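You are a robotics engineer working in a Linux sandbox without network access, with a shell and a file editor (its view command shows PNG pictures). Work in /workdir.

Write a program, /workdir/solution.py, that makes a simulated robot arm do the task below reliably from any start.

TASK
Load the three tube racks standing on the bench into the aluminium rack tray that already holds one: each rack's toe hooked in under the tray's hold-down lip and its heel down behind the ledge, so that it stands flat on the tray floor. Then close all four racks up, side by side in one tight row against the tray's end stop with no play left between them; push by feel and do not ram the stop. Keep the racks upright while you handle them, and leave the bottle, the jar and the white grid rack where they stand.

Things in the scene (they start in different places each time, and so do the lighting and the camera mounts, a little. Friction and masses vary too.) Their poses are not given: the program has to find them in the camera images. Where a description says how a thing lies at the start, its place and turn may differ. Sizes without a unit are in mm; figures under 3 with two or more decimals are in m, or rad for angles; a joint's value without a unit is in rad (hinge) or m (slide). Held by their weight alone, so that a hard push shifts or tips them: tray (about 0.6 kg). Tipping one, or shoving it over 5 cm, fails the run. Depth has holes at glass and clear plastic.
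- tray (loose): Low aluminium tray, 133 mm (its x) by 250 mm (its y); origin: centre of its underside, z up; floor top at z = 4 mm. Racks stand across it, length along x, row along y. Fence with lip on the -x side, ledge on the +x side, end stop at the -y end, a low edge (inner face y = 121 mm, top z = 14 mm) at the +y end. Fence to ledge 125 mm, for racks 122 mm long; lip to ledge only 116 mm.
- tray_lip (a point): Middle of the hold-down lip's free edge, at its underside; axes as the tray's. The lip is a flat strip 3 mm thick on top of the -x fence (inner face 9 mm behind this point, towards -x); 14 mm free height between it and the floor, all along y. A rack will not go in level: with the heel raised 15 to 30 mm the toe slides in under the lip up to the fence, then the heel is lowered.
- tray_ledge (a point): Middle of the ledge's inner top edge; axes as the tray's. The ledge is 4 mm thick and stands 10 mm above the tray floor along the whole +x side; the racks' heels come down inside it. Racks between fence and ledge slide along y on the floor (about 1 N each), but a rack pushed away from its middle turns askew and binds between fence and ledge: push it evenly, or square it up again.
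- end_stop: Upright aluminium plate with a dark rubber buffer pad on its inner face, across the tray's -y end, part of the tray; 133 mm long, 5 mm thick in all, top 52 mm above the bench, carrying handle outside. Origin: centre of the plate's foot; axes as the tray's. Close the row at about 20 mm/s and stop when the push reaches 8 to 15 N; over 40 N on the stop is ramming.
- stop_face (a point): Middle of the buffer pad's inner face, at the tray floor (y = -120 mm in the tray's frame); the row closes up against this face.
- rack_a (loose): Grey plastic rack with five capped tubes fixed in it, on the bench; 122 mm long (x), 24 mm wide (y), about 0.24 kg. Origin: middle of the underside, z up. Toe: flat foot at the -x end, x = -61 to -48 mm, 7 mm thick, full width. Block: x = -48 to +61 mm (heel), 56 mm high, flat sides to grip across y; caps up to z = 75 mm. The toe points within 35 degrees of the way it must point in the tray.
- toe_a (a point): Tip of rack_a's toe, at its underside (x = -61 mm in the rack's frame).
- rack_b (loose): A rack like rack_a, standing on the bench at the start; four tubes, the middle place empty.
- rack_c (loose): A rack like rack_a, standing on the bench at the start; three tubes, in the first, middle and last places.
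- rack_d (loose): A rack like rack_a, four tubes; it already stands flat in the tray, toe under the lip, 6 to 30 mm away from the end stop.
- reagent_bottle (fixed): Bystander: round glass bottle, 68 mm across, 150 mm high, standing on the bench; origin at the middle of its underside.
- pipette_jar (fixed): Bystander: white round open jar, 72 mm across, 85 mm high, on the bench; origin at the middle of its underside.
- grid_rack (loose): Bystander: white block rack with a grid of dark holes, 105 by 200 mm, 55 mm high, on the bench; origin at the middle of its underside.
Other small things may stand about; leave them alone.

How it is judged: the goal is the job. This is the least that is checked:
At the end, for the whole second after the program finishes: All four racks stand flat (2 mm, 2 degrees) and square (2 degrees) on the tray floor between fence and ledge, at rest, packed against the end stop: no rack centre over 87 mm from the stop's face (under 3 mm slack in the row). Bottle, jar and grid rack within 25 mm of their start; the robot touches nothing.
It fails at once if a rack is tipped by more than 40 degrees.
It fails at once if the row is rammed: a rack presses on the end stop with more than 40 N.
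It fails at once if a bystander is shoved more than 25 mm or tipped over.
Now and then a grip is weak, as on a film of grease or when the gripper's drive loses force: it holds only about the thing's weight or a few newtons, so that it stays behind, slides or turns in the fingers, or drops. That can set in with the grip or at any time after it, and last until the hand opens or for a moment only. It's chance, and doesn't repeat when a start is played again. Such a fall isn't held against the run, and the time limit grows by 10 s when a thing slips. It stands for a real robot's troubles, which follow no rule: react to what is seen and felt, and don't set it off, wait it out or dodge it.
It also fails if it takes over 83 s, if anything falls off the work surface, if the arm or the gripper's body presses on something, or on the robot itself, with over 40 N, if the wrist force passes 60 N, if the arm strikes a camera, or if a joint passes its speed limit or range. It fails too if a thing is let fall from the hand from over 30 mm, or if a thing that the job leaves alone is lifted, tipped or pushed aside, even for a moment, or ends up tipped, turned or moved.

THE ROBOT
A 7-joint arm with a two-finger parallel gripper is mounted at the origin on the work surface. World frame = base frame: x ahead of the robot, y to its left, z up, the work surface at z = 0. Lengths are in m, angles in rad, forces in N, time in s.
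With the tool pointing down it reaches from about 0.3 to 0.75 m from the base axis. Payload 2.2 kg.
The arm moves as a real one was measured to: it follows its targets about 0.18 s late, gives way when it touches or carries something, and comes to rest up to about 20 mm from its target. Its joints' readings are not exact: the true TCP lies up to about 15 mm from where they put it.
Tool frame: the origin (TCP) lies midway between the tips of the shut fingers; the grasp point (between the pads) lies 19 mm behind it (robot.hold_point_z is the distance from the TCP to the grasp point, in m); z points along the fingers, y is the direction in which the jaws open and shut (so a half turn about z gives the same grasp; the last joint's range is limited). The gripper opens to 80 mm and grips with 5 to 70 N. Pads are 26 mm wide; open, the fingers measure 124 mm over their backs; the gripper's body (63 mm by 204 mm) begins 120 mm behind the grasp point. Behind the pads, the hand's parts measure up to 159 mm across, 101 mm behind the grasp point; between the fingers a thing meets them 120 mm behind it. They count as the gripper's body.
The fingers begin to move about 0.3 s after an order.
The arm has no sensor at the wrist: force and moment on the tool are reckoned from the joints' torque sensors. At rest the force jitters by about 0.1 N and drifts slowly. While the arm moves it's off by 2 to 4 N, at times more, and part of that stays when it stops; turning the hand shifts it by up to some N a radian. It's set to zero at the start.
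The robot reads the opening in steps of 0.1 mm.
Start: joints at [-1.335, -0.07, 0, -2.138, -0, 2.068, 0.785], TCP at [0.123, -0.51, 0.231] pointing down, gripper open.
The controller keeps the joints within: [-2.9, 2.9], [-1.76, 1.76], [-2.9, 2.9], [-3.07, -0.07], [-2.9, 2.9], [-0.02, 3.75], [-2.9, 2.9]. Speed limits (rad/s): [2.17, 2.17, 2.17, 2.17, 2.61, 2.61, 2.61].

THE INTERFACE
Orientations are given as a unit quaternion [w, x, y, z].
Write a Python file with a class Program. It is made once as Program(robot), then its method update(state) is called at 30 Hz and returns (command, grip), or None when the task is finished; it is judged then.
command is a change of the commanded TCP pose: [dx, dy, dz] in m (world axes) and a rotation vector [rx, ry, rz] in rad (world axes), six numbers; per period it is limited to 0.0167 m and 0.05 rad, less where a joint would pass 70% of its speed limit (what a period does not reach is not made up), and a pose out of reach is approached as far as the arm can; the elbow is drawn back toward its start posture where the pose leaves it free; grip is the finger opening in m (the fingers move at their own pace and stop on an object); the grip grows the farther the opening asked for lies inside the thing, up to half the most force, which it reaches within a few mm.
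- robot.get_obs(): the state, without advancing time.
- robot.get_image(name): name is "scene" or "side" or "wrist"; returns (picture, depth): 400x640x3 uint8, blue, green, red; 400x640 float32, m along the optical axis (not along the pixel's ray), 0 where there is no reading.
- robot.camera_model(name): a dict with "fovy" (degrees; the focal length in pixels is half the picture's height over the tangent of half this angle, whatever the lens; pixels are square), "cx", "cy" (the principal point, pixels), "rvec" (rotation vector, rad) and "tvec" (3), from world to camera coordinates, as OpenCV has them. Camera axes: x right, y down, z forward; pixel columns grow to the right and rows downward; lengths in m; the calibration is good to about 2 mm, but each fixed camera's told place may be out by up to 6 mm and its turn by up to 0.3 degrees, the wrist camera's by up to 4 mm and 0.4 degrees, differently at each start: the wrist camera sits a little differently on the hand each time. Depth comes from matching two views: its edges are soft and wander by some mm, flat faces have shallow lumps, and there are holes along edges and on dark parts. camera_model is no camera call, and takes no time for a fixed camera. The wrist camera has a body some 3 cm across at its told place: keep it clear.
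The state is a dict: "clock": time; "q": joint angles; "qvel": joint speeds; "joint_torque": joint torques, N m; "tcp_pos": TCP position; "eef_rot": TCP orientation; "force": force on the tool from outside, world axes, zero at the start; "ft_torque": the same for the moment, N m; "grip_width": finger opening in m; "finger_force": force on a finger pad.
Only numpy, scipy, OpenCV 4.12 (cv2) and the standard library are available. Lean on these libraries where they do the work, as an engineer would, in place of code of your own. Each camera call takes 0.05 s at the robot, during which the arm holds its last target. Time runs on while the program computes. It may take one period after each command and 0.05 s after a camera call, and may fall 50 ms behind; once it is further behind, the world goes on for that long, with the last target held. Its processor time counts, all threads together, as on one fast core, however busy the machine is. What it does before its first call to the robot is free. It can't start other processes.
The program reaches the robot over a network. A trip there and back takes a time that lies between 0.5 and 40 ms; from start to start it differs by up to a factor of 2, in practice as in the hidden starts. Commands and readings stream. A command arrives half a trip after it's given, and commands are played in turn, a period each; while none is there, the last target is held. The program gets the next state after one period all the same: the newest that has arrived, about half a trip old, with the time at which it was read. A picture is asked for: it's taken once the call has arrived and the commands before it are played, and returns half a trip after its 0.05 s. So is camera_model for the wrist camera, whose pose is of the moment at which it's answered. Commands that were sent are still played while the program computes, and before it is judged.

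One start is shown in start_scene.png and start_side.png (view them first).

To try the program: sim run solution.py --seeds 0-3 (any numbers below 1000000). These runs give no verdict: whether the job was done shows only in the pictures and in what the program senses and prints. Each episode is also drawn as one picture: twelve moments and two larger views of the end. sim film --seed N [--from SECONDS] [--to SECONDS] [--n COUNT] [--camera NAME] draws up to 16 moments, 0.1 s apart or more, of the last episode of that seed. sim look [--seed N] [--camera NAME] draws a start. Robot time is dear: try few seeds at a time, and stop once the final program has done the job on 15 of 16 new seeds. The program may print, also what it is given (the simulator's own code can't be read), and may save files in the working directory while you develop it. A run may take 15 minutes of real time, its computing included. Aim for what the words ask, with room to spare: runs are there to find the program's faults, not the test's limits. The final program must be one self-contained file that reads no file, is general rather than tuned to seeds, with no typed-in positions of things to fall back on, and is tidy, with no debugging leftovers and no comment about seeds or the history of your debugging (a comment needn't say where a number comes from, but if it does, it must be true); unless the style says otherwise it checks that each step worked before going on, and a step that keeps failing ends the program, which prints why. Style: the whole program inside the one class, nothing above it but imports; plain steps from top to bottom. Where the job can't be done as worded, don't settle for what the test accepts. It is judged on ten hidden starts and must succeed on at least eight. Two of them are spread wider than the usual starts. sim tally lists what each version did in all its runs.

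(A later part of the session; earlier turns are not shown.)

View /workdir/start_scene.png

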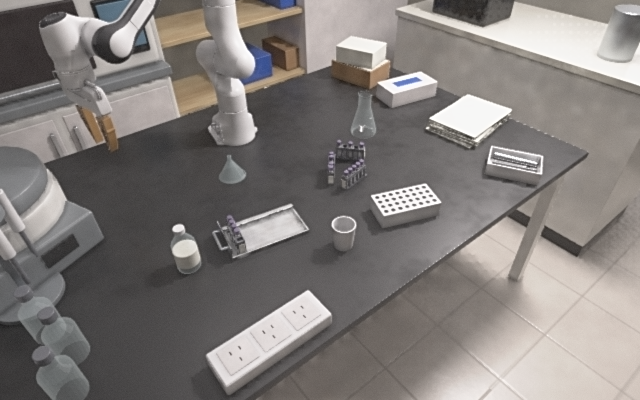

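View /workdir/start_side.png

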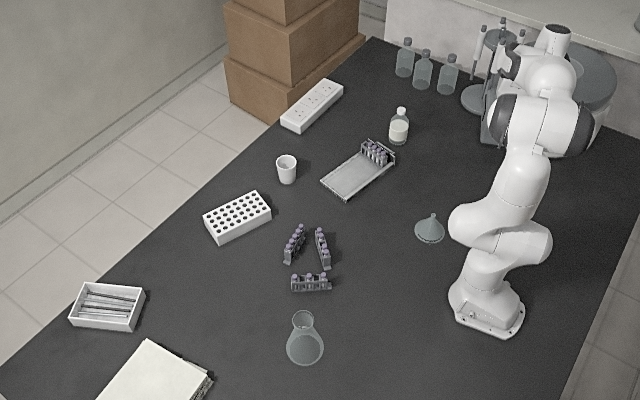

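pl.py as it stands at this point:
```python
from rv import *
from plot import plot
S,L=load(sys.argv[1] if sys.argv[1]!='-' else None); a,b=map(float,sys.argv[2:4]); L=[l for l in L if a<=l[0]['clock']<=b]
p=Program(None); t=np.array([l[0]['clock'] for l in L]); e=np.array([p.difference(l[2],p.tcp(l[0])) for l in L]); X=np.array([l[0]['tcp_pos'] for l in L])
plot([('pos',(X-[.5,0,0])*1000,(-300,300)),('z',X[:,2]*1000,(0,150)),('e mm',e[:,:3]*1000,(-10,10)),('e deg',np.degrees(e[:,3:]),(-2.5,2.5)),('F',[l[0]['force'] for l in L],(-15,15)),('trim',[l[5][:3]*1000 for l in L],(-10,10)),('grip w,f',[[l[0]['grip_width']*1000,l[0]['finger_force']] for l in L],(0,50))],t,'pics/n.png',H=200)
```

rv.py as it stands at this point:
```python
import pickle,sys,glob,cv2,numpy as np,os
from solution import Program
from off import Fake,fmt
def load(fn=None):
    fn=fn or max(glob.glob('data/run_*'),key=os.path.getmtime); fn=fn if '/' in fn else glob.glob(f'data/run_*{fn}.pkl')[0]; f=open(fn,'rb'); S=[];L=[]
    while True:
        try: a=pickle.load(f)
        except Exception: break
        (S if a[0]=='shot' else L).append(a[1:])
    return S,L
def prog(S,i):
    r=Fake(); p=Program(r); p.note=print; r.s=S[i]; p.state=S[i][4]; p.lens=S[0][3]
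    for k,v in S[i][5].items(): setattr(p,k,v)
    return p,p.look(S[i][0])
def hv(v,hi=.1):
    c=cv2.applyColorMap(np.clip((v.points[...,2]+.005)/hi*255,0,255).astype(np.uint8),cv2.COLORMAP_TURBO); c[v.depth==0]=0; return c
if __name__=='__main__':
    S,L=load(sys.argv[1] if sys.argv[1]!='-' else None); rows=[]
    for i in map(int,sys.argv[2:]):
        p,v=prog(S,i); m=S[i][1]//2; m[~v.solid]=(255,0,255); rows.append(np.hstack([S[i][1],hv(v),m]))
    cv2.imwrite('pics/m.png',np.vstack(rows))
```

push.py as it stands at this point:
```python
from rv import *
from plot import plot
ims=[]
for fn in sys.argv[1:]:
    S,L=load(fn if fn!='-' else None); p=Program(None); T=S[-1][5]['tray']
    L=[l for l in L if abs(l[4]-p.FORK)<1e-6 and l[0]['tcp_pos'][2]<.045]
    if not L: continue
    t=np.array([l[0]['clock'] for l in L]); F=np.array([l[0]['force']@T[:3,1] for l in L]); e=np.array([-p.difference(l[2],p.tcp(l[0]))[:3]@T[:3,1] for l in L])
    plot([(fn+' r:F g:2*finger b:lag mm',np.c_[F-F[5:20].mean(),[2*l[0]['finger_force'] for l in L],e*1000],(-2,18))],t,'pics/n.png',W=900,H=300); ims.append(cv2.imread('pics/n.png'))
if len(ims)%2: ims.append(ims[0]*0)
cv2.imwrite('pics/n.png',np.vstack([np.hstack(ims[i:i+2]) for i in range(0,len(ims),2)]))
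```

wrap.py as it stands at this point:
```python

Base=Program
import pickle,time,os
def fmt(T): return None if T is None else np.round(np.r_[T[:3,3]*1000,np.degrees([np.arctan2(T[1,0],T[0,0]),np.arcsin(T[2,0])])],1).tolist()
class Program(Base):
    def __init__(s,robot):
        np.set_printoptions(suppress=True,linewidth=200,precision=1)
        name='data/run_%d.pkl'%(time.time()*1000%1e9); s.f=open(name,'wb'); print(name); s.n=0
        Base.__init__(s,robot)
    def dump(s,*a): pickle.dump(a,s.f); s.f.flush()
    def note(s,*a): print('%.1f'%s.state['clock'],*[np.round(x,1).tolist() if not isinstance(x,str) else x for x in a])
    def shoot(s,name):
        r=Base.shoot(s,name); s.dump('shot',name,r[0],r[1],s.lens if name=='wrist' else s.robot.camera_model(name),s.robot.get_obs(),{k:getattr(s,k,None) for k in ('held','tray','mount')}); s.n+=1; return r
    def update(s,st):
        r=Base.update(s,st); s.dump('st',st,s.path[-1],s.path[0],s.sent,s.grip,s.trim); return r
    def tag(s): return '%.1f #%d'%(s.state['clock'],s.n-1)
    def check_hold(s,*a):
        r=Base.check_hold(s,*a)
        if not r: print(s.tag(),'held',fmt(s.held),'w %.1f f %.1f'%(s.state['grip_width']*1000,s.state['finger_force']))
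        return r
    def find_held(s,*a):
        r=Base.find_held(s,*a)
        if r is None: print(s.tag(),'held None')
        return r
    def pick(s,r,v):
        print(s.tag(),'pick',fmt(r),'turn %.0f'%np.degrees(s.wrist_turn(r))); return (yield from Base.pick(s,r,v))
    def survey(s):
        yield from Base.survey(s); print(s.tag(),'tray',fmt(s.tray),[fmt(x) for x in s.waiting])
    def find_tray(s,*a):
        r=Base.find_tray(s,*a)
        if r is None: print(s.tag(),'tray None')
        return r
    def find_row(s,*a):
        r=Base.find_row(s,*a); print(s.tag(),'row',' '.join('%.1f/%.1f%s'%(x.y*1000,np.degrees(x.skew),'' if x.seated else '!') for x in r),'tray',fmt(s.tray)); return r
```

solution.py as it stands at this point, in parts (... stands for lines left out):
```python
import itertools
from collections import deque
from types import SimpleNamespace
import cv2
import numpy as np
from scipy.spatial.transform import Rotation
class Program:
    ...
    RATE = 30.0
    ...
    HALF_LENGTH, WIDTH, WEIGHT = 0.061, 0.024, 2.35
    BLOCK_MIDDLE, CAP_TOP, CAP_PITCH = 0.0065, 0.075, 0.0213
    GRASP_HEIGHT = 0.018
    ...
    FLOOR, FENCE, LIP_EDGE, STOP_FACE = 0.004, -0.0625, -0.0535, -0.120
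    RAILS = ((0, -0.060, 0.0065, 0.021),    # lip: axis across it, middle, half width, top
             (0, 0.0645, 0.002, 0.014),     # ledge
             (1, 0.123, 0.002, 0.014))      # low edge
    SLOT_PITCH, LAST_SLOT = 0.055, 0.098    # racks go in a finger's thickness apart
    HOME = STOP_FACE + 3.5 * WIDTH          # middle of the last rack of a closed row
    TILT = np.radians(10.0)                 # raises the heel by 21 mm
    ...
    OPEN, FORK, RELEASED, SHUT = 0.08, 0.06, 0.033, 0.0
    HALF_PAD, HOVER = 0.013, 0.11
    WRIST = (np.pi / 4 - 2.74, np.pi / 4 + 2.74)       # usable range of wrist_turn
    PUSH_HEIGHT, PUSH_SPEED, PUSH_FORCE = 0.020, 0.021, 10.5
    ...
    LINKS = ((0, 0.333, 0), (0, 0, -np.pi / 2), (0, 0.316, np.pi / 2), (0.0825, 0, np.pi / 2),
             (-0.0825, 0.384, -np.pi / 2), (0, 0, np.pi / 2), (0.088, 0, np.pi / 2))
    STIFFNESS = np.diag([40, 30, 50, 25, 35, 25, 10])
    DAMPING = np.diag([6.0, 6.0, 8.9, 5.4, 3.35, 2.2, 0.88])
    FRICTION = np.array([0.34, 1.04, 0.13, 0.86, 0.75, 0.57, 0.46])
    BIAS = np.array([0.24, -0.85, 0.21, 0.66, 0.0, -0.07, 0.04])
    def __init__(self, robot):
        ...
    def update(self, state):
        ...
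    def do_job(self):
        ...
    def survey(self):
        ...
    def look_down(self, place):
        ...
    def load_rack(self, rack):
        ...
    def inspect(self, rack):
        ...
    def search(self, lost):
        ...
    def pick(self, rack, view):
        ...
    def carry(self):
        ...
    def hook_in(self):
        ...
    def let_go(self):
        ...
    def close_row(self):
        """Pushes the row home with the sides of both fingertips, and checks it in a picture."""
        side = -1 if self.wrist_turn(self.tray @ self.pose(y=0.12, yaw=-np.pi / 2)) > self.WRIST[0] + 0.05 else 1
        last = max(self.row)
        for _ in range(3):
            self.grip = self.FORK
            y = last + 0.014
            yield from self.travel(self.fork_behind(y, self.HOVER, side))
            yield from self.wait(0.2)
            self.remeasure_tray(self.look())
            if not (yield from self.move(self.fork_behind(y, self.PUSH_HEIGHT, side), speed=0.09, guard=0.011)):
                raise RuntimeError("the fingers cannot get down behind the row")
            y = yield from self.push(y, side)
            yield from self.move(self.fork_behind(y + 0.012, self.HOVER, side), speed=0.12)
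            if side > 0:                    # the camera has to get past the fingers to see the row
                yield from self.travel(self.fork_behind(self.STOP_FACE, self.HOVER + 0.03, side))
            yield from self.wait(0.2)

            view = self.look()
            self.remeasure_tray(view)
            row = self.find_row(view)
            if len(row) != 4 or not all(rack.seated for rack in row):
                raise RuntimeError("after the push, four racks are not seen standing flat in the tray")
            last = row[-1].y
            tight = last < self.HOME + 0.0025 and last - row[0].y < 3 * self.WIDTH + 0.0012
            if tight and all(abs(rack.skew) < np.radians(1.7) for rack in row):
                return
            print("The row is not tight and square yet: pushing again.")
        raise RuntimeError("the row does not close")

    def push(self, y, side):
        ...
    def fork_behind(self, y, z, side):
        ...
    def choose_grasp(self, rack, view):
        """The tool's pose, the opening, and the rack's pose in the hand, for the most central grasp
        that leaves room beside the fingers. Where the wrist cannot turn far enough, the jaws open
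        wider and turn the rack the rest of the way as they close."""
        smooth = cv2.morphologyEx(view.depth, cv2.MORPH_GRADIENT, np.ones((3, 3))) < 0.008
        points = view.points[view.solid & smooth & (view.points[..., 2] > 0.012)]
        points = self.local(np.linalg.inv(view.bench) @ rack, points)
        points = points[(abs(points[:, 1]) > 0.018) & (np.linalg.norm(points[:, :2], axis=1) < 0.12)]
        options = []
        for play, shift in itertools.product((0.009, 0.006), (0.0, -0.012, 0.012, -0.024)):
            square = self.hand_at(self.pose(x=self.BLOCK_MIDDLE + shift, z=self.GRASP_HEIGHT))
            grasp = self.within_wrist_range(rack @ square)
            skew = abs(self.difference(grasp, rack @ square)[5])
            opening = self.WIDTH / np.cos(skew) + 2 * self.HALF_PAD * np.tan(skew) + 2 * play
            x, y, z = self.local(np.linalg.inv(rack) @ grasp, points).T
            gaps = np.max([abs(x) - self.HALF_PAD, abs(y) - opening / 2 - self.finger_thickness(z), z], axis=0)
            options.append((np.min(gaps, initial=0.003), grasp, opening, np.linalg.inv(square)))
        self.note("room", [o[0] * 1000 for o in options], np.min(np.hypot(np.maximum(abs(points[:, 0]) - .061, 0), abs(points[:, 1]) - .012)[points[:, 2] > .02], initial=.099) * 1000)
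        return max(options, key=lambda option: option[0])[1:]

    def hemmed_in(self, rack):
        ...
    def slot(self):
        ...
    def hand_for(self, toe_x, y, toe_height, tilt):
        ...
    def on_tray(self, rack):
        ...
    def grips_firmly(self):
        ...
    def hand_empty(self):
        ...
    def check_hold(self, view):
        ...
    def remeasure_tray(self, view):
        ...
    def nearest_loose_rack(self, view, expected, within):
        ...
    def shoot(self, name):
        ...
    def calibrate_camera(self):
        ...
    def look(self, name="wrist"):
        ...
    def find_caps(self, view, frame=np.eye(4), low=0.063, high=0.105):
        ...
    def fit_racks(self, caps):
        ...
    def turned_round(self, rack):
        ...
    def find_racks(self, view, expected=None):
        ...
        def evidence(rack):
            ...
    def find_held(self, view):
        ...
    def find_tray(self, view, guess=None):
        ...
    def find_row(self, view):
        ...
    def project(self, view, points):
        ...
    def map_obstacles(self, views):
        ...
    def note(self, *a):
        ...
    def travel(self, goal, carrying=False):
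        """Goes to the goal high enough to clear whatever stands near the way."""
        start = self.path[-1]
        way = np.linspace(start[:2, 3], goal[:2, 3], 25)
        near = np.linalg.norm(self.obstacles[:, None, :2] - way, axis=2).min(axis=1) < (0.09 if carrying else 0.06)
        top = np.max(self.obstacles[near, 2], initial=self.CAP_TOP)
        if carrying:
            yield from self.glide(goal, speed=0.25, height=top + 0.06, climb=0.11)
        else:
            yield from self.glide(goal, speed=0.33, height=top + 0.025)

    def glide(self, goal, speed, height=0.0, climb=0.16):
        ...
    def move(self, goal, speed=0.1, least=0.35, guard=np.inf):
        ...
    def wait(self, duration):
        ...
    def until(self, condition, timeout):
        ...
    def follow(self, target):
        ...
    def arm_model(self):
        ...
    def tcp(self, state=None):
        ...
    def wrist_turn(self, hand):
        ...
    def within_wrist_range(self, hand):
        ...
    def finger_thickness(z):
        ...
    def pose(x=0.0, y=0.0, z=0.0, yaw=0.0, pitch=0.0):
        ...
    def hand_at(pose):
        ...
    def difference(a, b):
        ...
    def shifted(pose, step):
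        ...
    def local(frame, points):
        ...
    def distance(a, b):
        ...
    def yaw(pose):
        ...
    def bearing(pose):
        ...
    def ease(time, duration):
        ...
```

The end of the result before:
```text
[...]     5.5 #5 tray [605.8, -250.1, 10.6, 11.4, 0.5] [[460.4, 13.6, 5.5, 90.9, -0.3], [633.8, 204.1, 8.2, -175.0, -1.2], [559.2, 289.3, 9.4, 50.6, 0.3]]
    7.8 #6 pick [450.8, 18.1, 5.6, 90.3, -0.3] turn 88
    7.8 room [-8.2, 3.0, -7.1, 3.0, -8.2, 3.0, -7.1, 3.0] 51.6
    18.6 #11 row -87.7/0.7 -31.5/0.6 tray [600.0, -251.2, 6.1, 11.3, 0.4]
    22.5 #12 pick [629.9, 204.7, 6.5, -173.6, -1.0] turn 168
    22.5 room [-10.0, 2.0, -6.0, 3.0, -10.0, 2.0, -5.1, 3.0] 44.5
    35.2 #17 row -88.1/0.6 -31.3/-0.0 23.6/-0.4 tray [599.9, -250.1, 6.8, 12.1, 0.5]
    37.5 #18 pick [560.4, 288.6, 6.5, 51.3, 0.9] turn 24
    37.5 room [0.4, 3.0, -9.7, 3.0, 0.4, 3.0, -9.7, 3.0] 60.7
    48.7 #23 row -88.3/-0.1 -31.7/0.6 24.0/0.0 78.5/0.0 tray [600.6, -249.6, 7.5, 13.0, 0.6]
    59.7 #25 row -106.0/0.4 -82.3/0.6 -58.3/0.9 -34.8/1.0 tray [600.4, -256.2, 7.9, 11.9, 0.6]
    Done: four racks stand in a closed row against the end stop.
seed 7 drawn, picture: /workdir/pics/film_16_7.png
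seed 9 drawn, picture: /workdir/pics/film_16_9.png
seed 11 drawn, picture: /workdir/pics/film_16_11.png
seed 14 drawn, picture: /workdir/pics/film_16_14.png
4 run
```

```bash
cd /workdir; sed -i "s/name='data\/run_%d.pkl'%(time.time()\*1000%1e9)/name='data\/run_%d.pkl'%(time.time_ns()\/\/1000%10**9)/" wrap.py; python3 pl.py 217398892 7 20; python3 - <<'E'
from rv import *
S,L=load('217398892')
for i in (6,7,8,9):
    p,v=prog(S,i); print(fmt(p.find_held(v)))
for i in (5,11,17):
    p,v=prog(S,i); r=min(p.find_racks(v),key=lambda r:p.distance(r,v.hand))
    smooth = cv2.morphologyEx(v.depth, cv2.MORPH_GRADIENT, np.ones((3, 3))) < 0.008
    P=p.local(np.linalg.inv(v.bench)@r,v.points[v.solid&smooth&(v.points[...,2]>.012)]); P=P[(abs(P[:,1])>.018)&(abs(P[:,1])<.09)&(abs(P[:,0])<.04)]; print(len(P),S[i][4]['grip_width'],np.percentile(P*1000,[0,50,100],axis=0))
E
```

View /workdir/pics/n.png

```text
[13.43  0.   17.69  0.    0.29]
[10.74  0.   19.7   0.    3.72]
[10.68  0.   19.63  0.    3.75]
[10.96  0.   19.59  0.    3.42]
13 0.080064 [[ 10.77 -67.22 197.48]
 [ 11.64 -66.08 201.38]
 [ 12.08  87.79 203.7 ]]
40 0.080064 [[ 13.11 -82.8   31.59]
 [ 35.76  87.52  55.31]
 [ 39.96  89.99 201.3 ]]
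43 0.080064 [[ 25.45 -84.45 193.06]
 [ 27.86  71.68 196.35]
 [ 28.68  72.93 199.33]]
```

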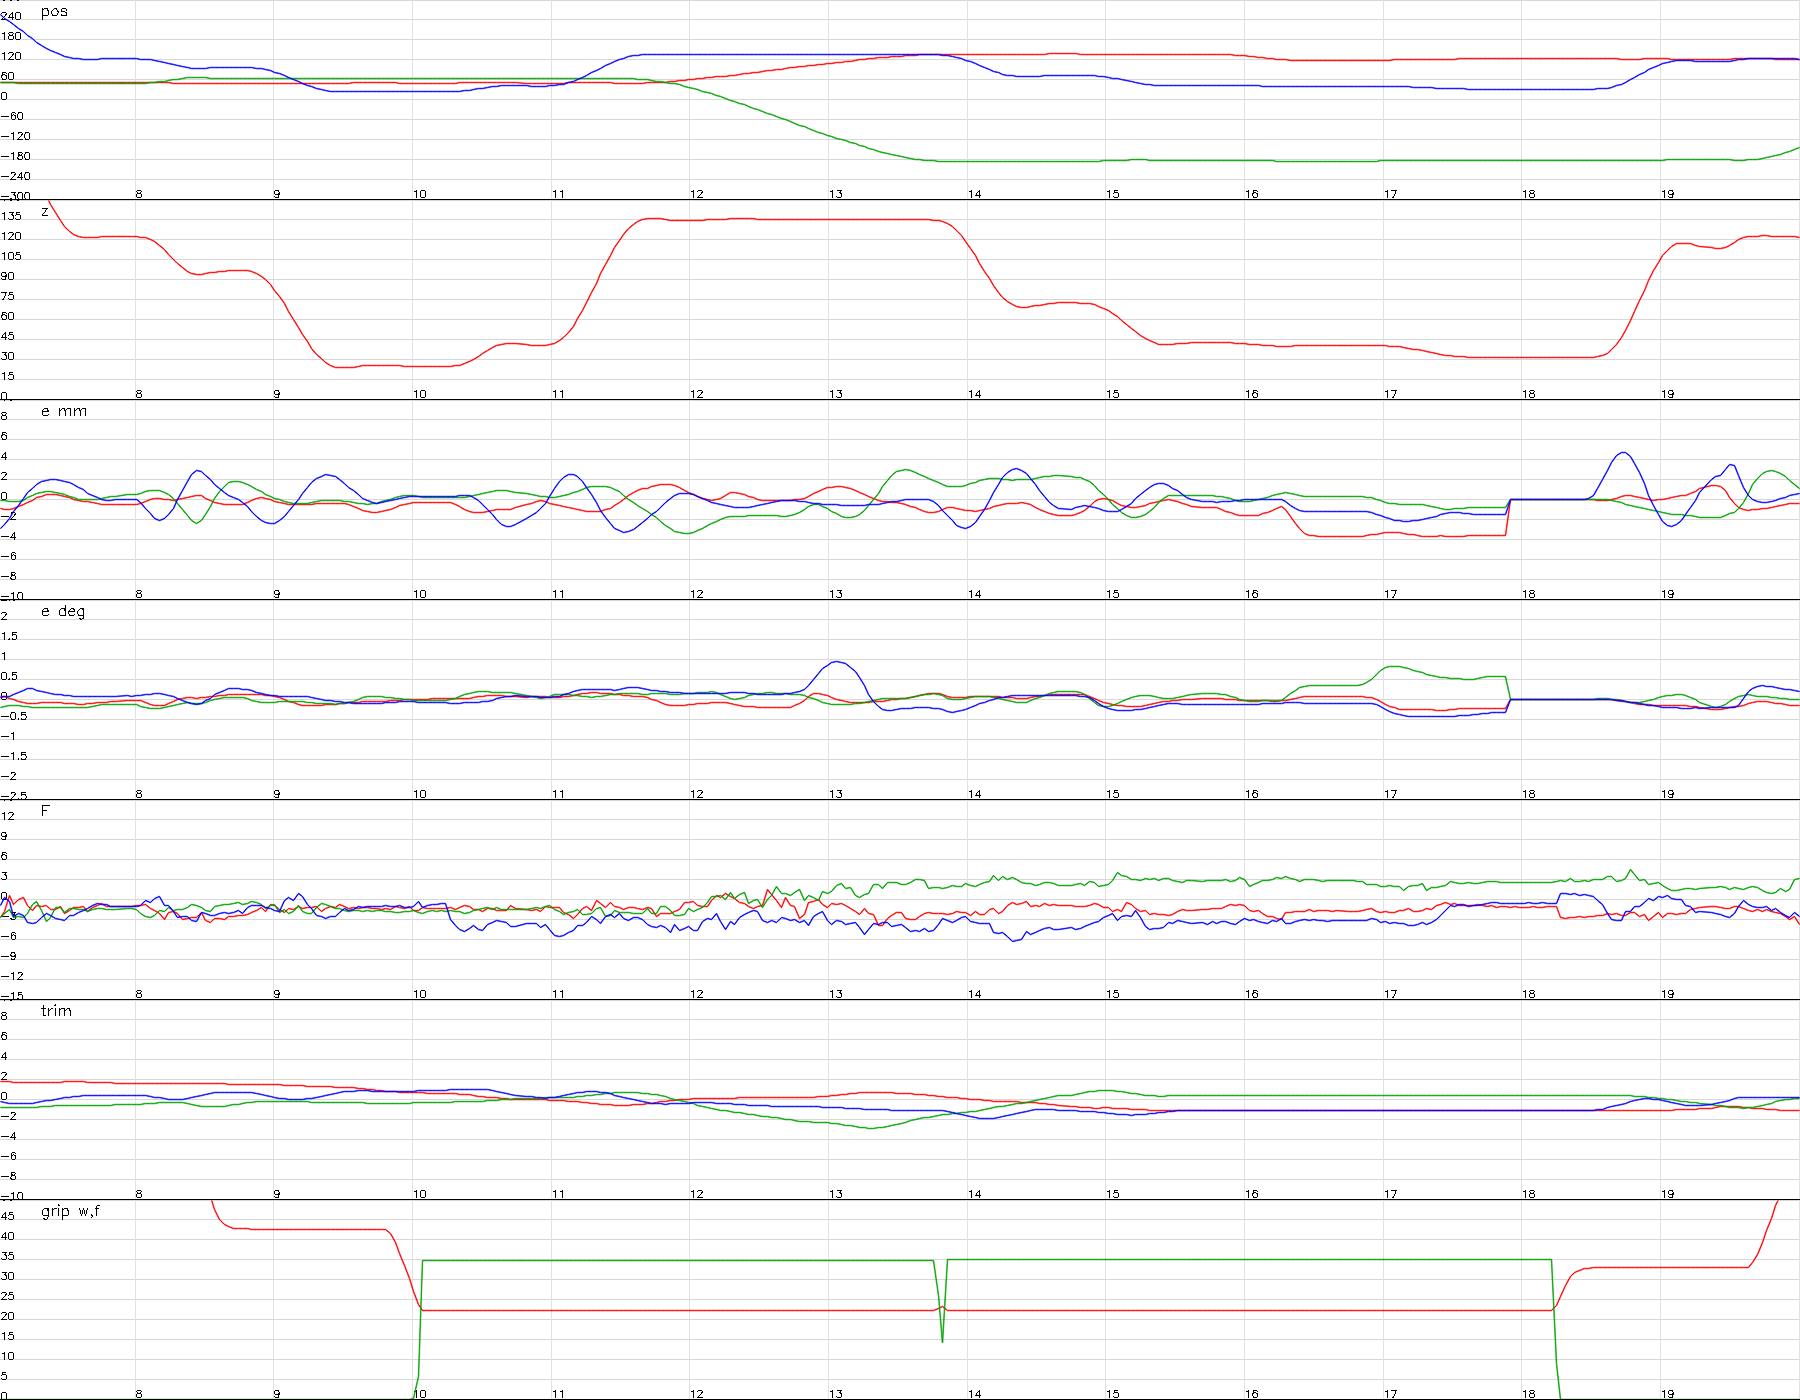

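```bash
cd /workdir; python3 - <<'E'
s=open('solution.py').read()
def rep(a,b):
    global s
    assert s.count(a)==1,(s.count(a),a); s=s.replace(a,b)
rep("(view.points[..., 2] > 0.012)]","(view.points[..., 2] > 0.012) & (view.points[..., 2] < 0.1)]")
rep("< (0.09 if carrying else 0.06)","< 0.09")
rep("top = np.max(self.obstacles[near, 2], initial=self.CAP_TOP)","top = self.tray[2, 3] + np.max(self.obstacles[near, 2], initial=self.CAP_TOP)")
rep("height=top + 0.06,","height=top + 0.055,")
rep("height=top + 0.025)","height=top + 0.028)")
rep('''        side = -1 if self.wrist_turn(self.tray @ self.pose(y=0.12, yaw=-np.pi / 2)) > self.WRIST[0] + 0.05 else 1
''','''        side = -1 if self.WRIST[0] < self.wrist_turn(self.fork_behind(0.12, 0.0, -1)) < np.pi / 2 else 1
''')
open('solution.py','w').write(s)
E
cat > fA.py <<'E'

Log=Program
class Program(Log):
    k=0
    def hook_in(s):
        s.k+=1
        if s.k==1: s.FENCE=Base.FENCE+0.010
        yield from Log.hook_in(s); s.FENCE=Base.FENCE
    def close_row(s):
        s.WRIST=(0,3.5); yield from Log.close_row(s)
E
cat > fB.py <<'E'

Log=Program
class Program(Log):
    k=0; c=0
    def carry(s):
        s.c+=1
        g=Log.carry(s); i=0
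        while True:
            try: x=next(g)
            except StopIteration as e: return e.value
            i+=1
            if s.c==1 and i==48: s.grip=0.034
            if s.c==1 and i==58: s.grip=0.0
            yield x
E
cat > fC.py <<'E'

Log=Program
class Program(Log):
    k=0
    def hook_in(s):
        s.k+=1
        if s.k==2:
            for a in ((s.FENCE,.025,s.TILT),(s.FENCE,.016,-.06)): yield from s.move(s.hand_for(a[0],s.slot(),*a[1:]),least=.8)
            yield from s.wait(.3); return
        yield from Log.hook_in(s)
E
for f in A:8 B:10 C:12; do cat solution.py wrap.py f${f%:*}.py > dev${f%:*}.py; sim run dev${f%:*}.py --seeds ${f#*:} > out${f%:*}.txt 2>&1; cat out${f%:*}.txt; done
```

```text
seed 8: stopped at 83.00 s: out of time (83.0 s, 0.07 s of it while the program computed)
  peaks (forces smoothed over 0.04 s; joint_speed as a share of its limit): {'wrist_N': 5.24, 'joint_speed': 0.61}
  printed:
    data/run_631769783.pkl
    2.5 #3 row -92.5/-0.8 tray [564.1, -120.3, 5.3, 9.0, 0.3]
    6.7 #6 tray [564.1, -120.3, 5.3, 9.0, 0.3] [[544.7, 212.3, 6.8, -135.4, -0.3], [441.3, 330.5, 3.0, 170.3, -1.2], [396.1, 255.3, 3.4, -47.1, 1.4]]
    11.6 #7 pick [543.3, 213.0, 5.9, -135.3, -0.5] turn 203
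    11.6 room [3.0, 3.0, 3.0, 3.0, 3.0, 3.0, 3.0, 3.0] 61.4
    24.9 #12 row -92.6/-0.6 -38.1/0.3! tray [565.7, -117.9, 4.1, 9.6, 0.5]
    The rack does not stand flat in its slot: taking it again.
    25.7 #13 pick [582.6, -153.7, 15.5, 10.1, 5.8] turn 25
    25.7 room [3.0, 3.0, 3.0, 3.0, 3.0, 3.0, 3.0, 3.0] 29.8
    36.5 #18 row -91.4/-1.8 -35.9/-0.4 tray [565.8, -117.8, 4.6, 9.6, 0.6]
    38.5 #19 pick [395.5, 261.4, 4.9, -47.0, 0.8] turn -80
    38.5 room [3.0, 3.0, 3.0, 3.0, 3.0, 3.0, 3.0, 3.0] 27.7
    49.5 #24 row -92.4/-0.3 -34.9/-1.0 19.4/-0.6 tray [567.6, -117.1, 5.6, 9.7, 0.7]
    53.0 #25 pick [442.8, 336.9, 5.6, 170.4, -1.2] turn 133
    53.0 room [3.0, 3.0, 3.0, 3.0, 3.0, 3.0, 3.0, 3.0] 99.0
    65.4 #30 row -92.4/0.0 -35.9/0.0 20.2/-0.4 75.2/0.2 tray [569.4, -116.0, 6.5, 9.6, 0.8]
    77.4 #32 row -103.6/-0.1 -79.9/-0.4 -56.1/-0.8 -31.8/-0.4 tray [565.5, -122.8, 5.0, 9.7, 0.6]
    The row is not tight and square yet: pushing again.
seed 8 drawn, picture: /workdir/pics/film_17_8.png
1 run
seed 10: ran (65.49 s, 0.1 s of it while the program computed)
  peaks (forces smoothed over 0.04 s; joint_speed as a share of its limit): {'wrist_N': 3.98, 'joint_speed': 0.64}
  printed:
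    data/run_873096165.pkl
    2.5 #3 row -97.5/0.6 tray [591.2, -187.9, 6.1, -9.1, 0.8]
    2.5 #3 tray [591.2, -187.9, 6.1, -9.1, 0.8] [[533.3, 70.9, 0.1, 39.2, -0.0], [406.7, 268.9, -5.0, 114.7, -1.1], [598.7, 207.0, -1.6, 100.2, -1.1]]
    4.7 #4 pick [541.1, 78.3, 3.1, 39.6, 0.6] turn 31
    4.7 room [3.0, 3.0, 3.0, 3.0, 3.0, 3.0, 3.0, 3.0] 47.5
    The rack was dropped.
    13.9 #7 pick [602.6, -224.1, 13.3, -7.6, 6.5] turn 13
    13.9 room [3.0, 3.0, 3.0, 3.0, 3.0, 3.0, 3.0, 3.0] 19.0
    24.8 #12 row -97.8/1.1 -40.3/0.5 tray [588.6, -187.5, 3.0, -8.9, 0.8]
    27.3 #13 pick [610.8, 213.0, 4.0, 100.4, -0.6] turn 81
    27.3 room [3.0, 3.0, 3.0, 3.0, 3.0, 3.0, 3.0, 3.0] 99.0
    38.7 #18 row -97.7/0.4 -40.0/0.7 16.5/0.5 tray [590.0, -186.7, 3.6, -8.7, 0.9]
    41.6 #19 pick [418.6, 283.3, 3.2, 115.2, -0.2] turn 81
    41.6 room [3.0, 3.0, 3.0, 3.0, 3.0, 3.0, 3.0, 3.0] 99.0
    53.3 #24 row -97.9/0.4 -40.5/0.8 16.7/0.3 72.9/0.8 tray [591.2, -185.9, 4.2, -8.8, 1.0]
    64.1 #26 row -106.8/0.5 -82.9/0.6 -58.9/0.6 -35.1/0.4 tray [589.0, -191.8, 4.5, -9.0, 1.1]
    Done: four racks stand in a closed row against the end stop.
seed 10 drawn, picture: /workdir/pics/film_18_10.png
1 run
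seed 12: ran (71.78 s, 0.07 s of it while the program computed)
  peaks (forces smoothed over 0.04 s; joint_speed as a share of its limit): {'wrist_N': 4.18, 'joint_speed': 0.55}
  printed:
    data/run_49337920.pkl
    2.5 #3 row -94.9/0.3 tray [470.7, -197.0, 9.3, -8.2, 0.8]
    4.3 #4 tray [470.7, -197.0, 9.3, -8.2, 0.8] [[498.2, 175.0, 9.7, 161.9, -1.2], [441.5, 308.3, 8.0, 125.4, -0.7], [592.4, 374.2, 11.0, 63.2, 0.3]]
    7.9 #5 pick [493.8, 174.0, 7.8, 161.1, -1.0] turn 142
    7.9 room [3.0, 3.0, 3.0, 3.0, 3.0, 3.0, 3.0, 3.0] 60.1
    20.4 #10 row -95.8/-0.6 -39.4/0.2 tray [468.4, -193.5, 6.8, -7.9, 0.7]
    23.6 #11 pick [441.1, 311.5, 7.7, 126.2, -0.7] turn 91
    23.6 room [3.0, 3.0, 3.0, 3.0, 3.0, 3.0, 3.0, 3.0] 99.0
    33.9 #13 row -95.2/-0.3 -38.8/0.3 13.8/-0.3! tray [470.4, -193.3, 6.8, -8.0, 0.7]
    The rack does not stand flat in its slot: taking it again.
    34.8 #14 pick [467.5, -178.7, 21.0, -7.9, -8.0] turn 13
    34.8 room [2.6, 3.0, 2.4, 3.0, 3.0, 3.0, 3.0, 3.0] 28.0
    45.5 #19 row -95.9/-0.1 -39.4/1.1 17.4/-0.0 tray [470.5, -192.7, 7.4, -7.8, 0.8]
    47.9 #20 pick [595.5, 375.4, 8.9, 64.1, 0.5] turn 32
    47.9 room [3.0, 3.0, 3.0, 3.0, 3.0, 3.0, 3.0, 3.0] 99.0
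    59.4 #25 row -96.0/-0.3 -39.2/0.2 17.3/0.3 73.4/0.2 tray [472.6, -192.0, 7.6, -7.6, 0.8]
    70.4 #27 row -106.8/0.0 -82.9/0.7 -59.2/0.6 -35.3/0.3 tray [470.6, -195.8, 8.3, -8.5, 1.0]
    Done: four racks stand in a closed row against the end stop.
seed 12 drawn, picture: /workdir/pics/film_19_12.png
1 run
```

```bash
cd /workdir; python3 rv.py 631769783 3 4 5 32; python3 push.py 631769783 873096165; sim film --seed 10 --from 8.5 --to 14 --n 12 --camera side
```

View /workdir/pics/m.png

View /workdir/pics/n.png

```text
picture: /workdir/pics/part_1_10.png
```

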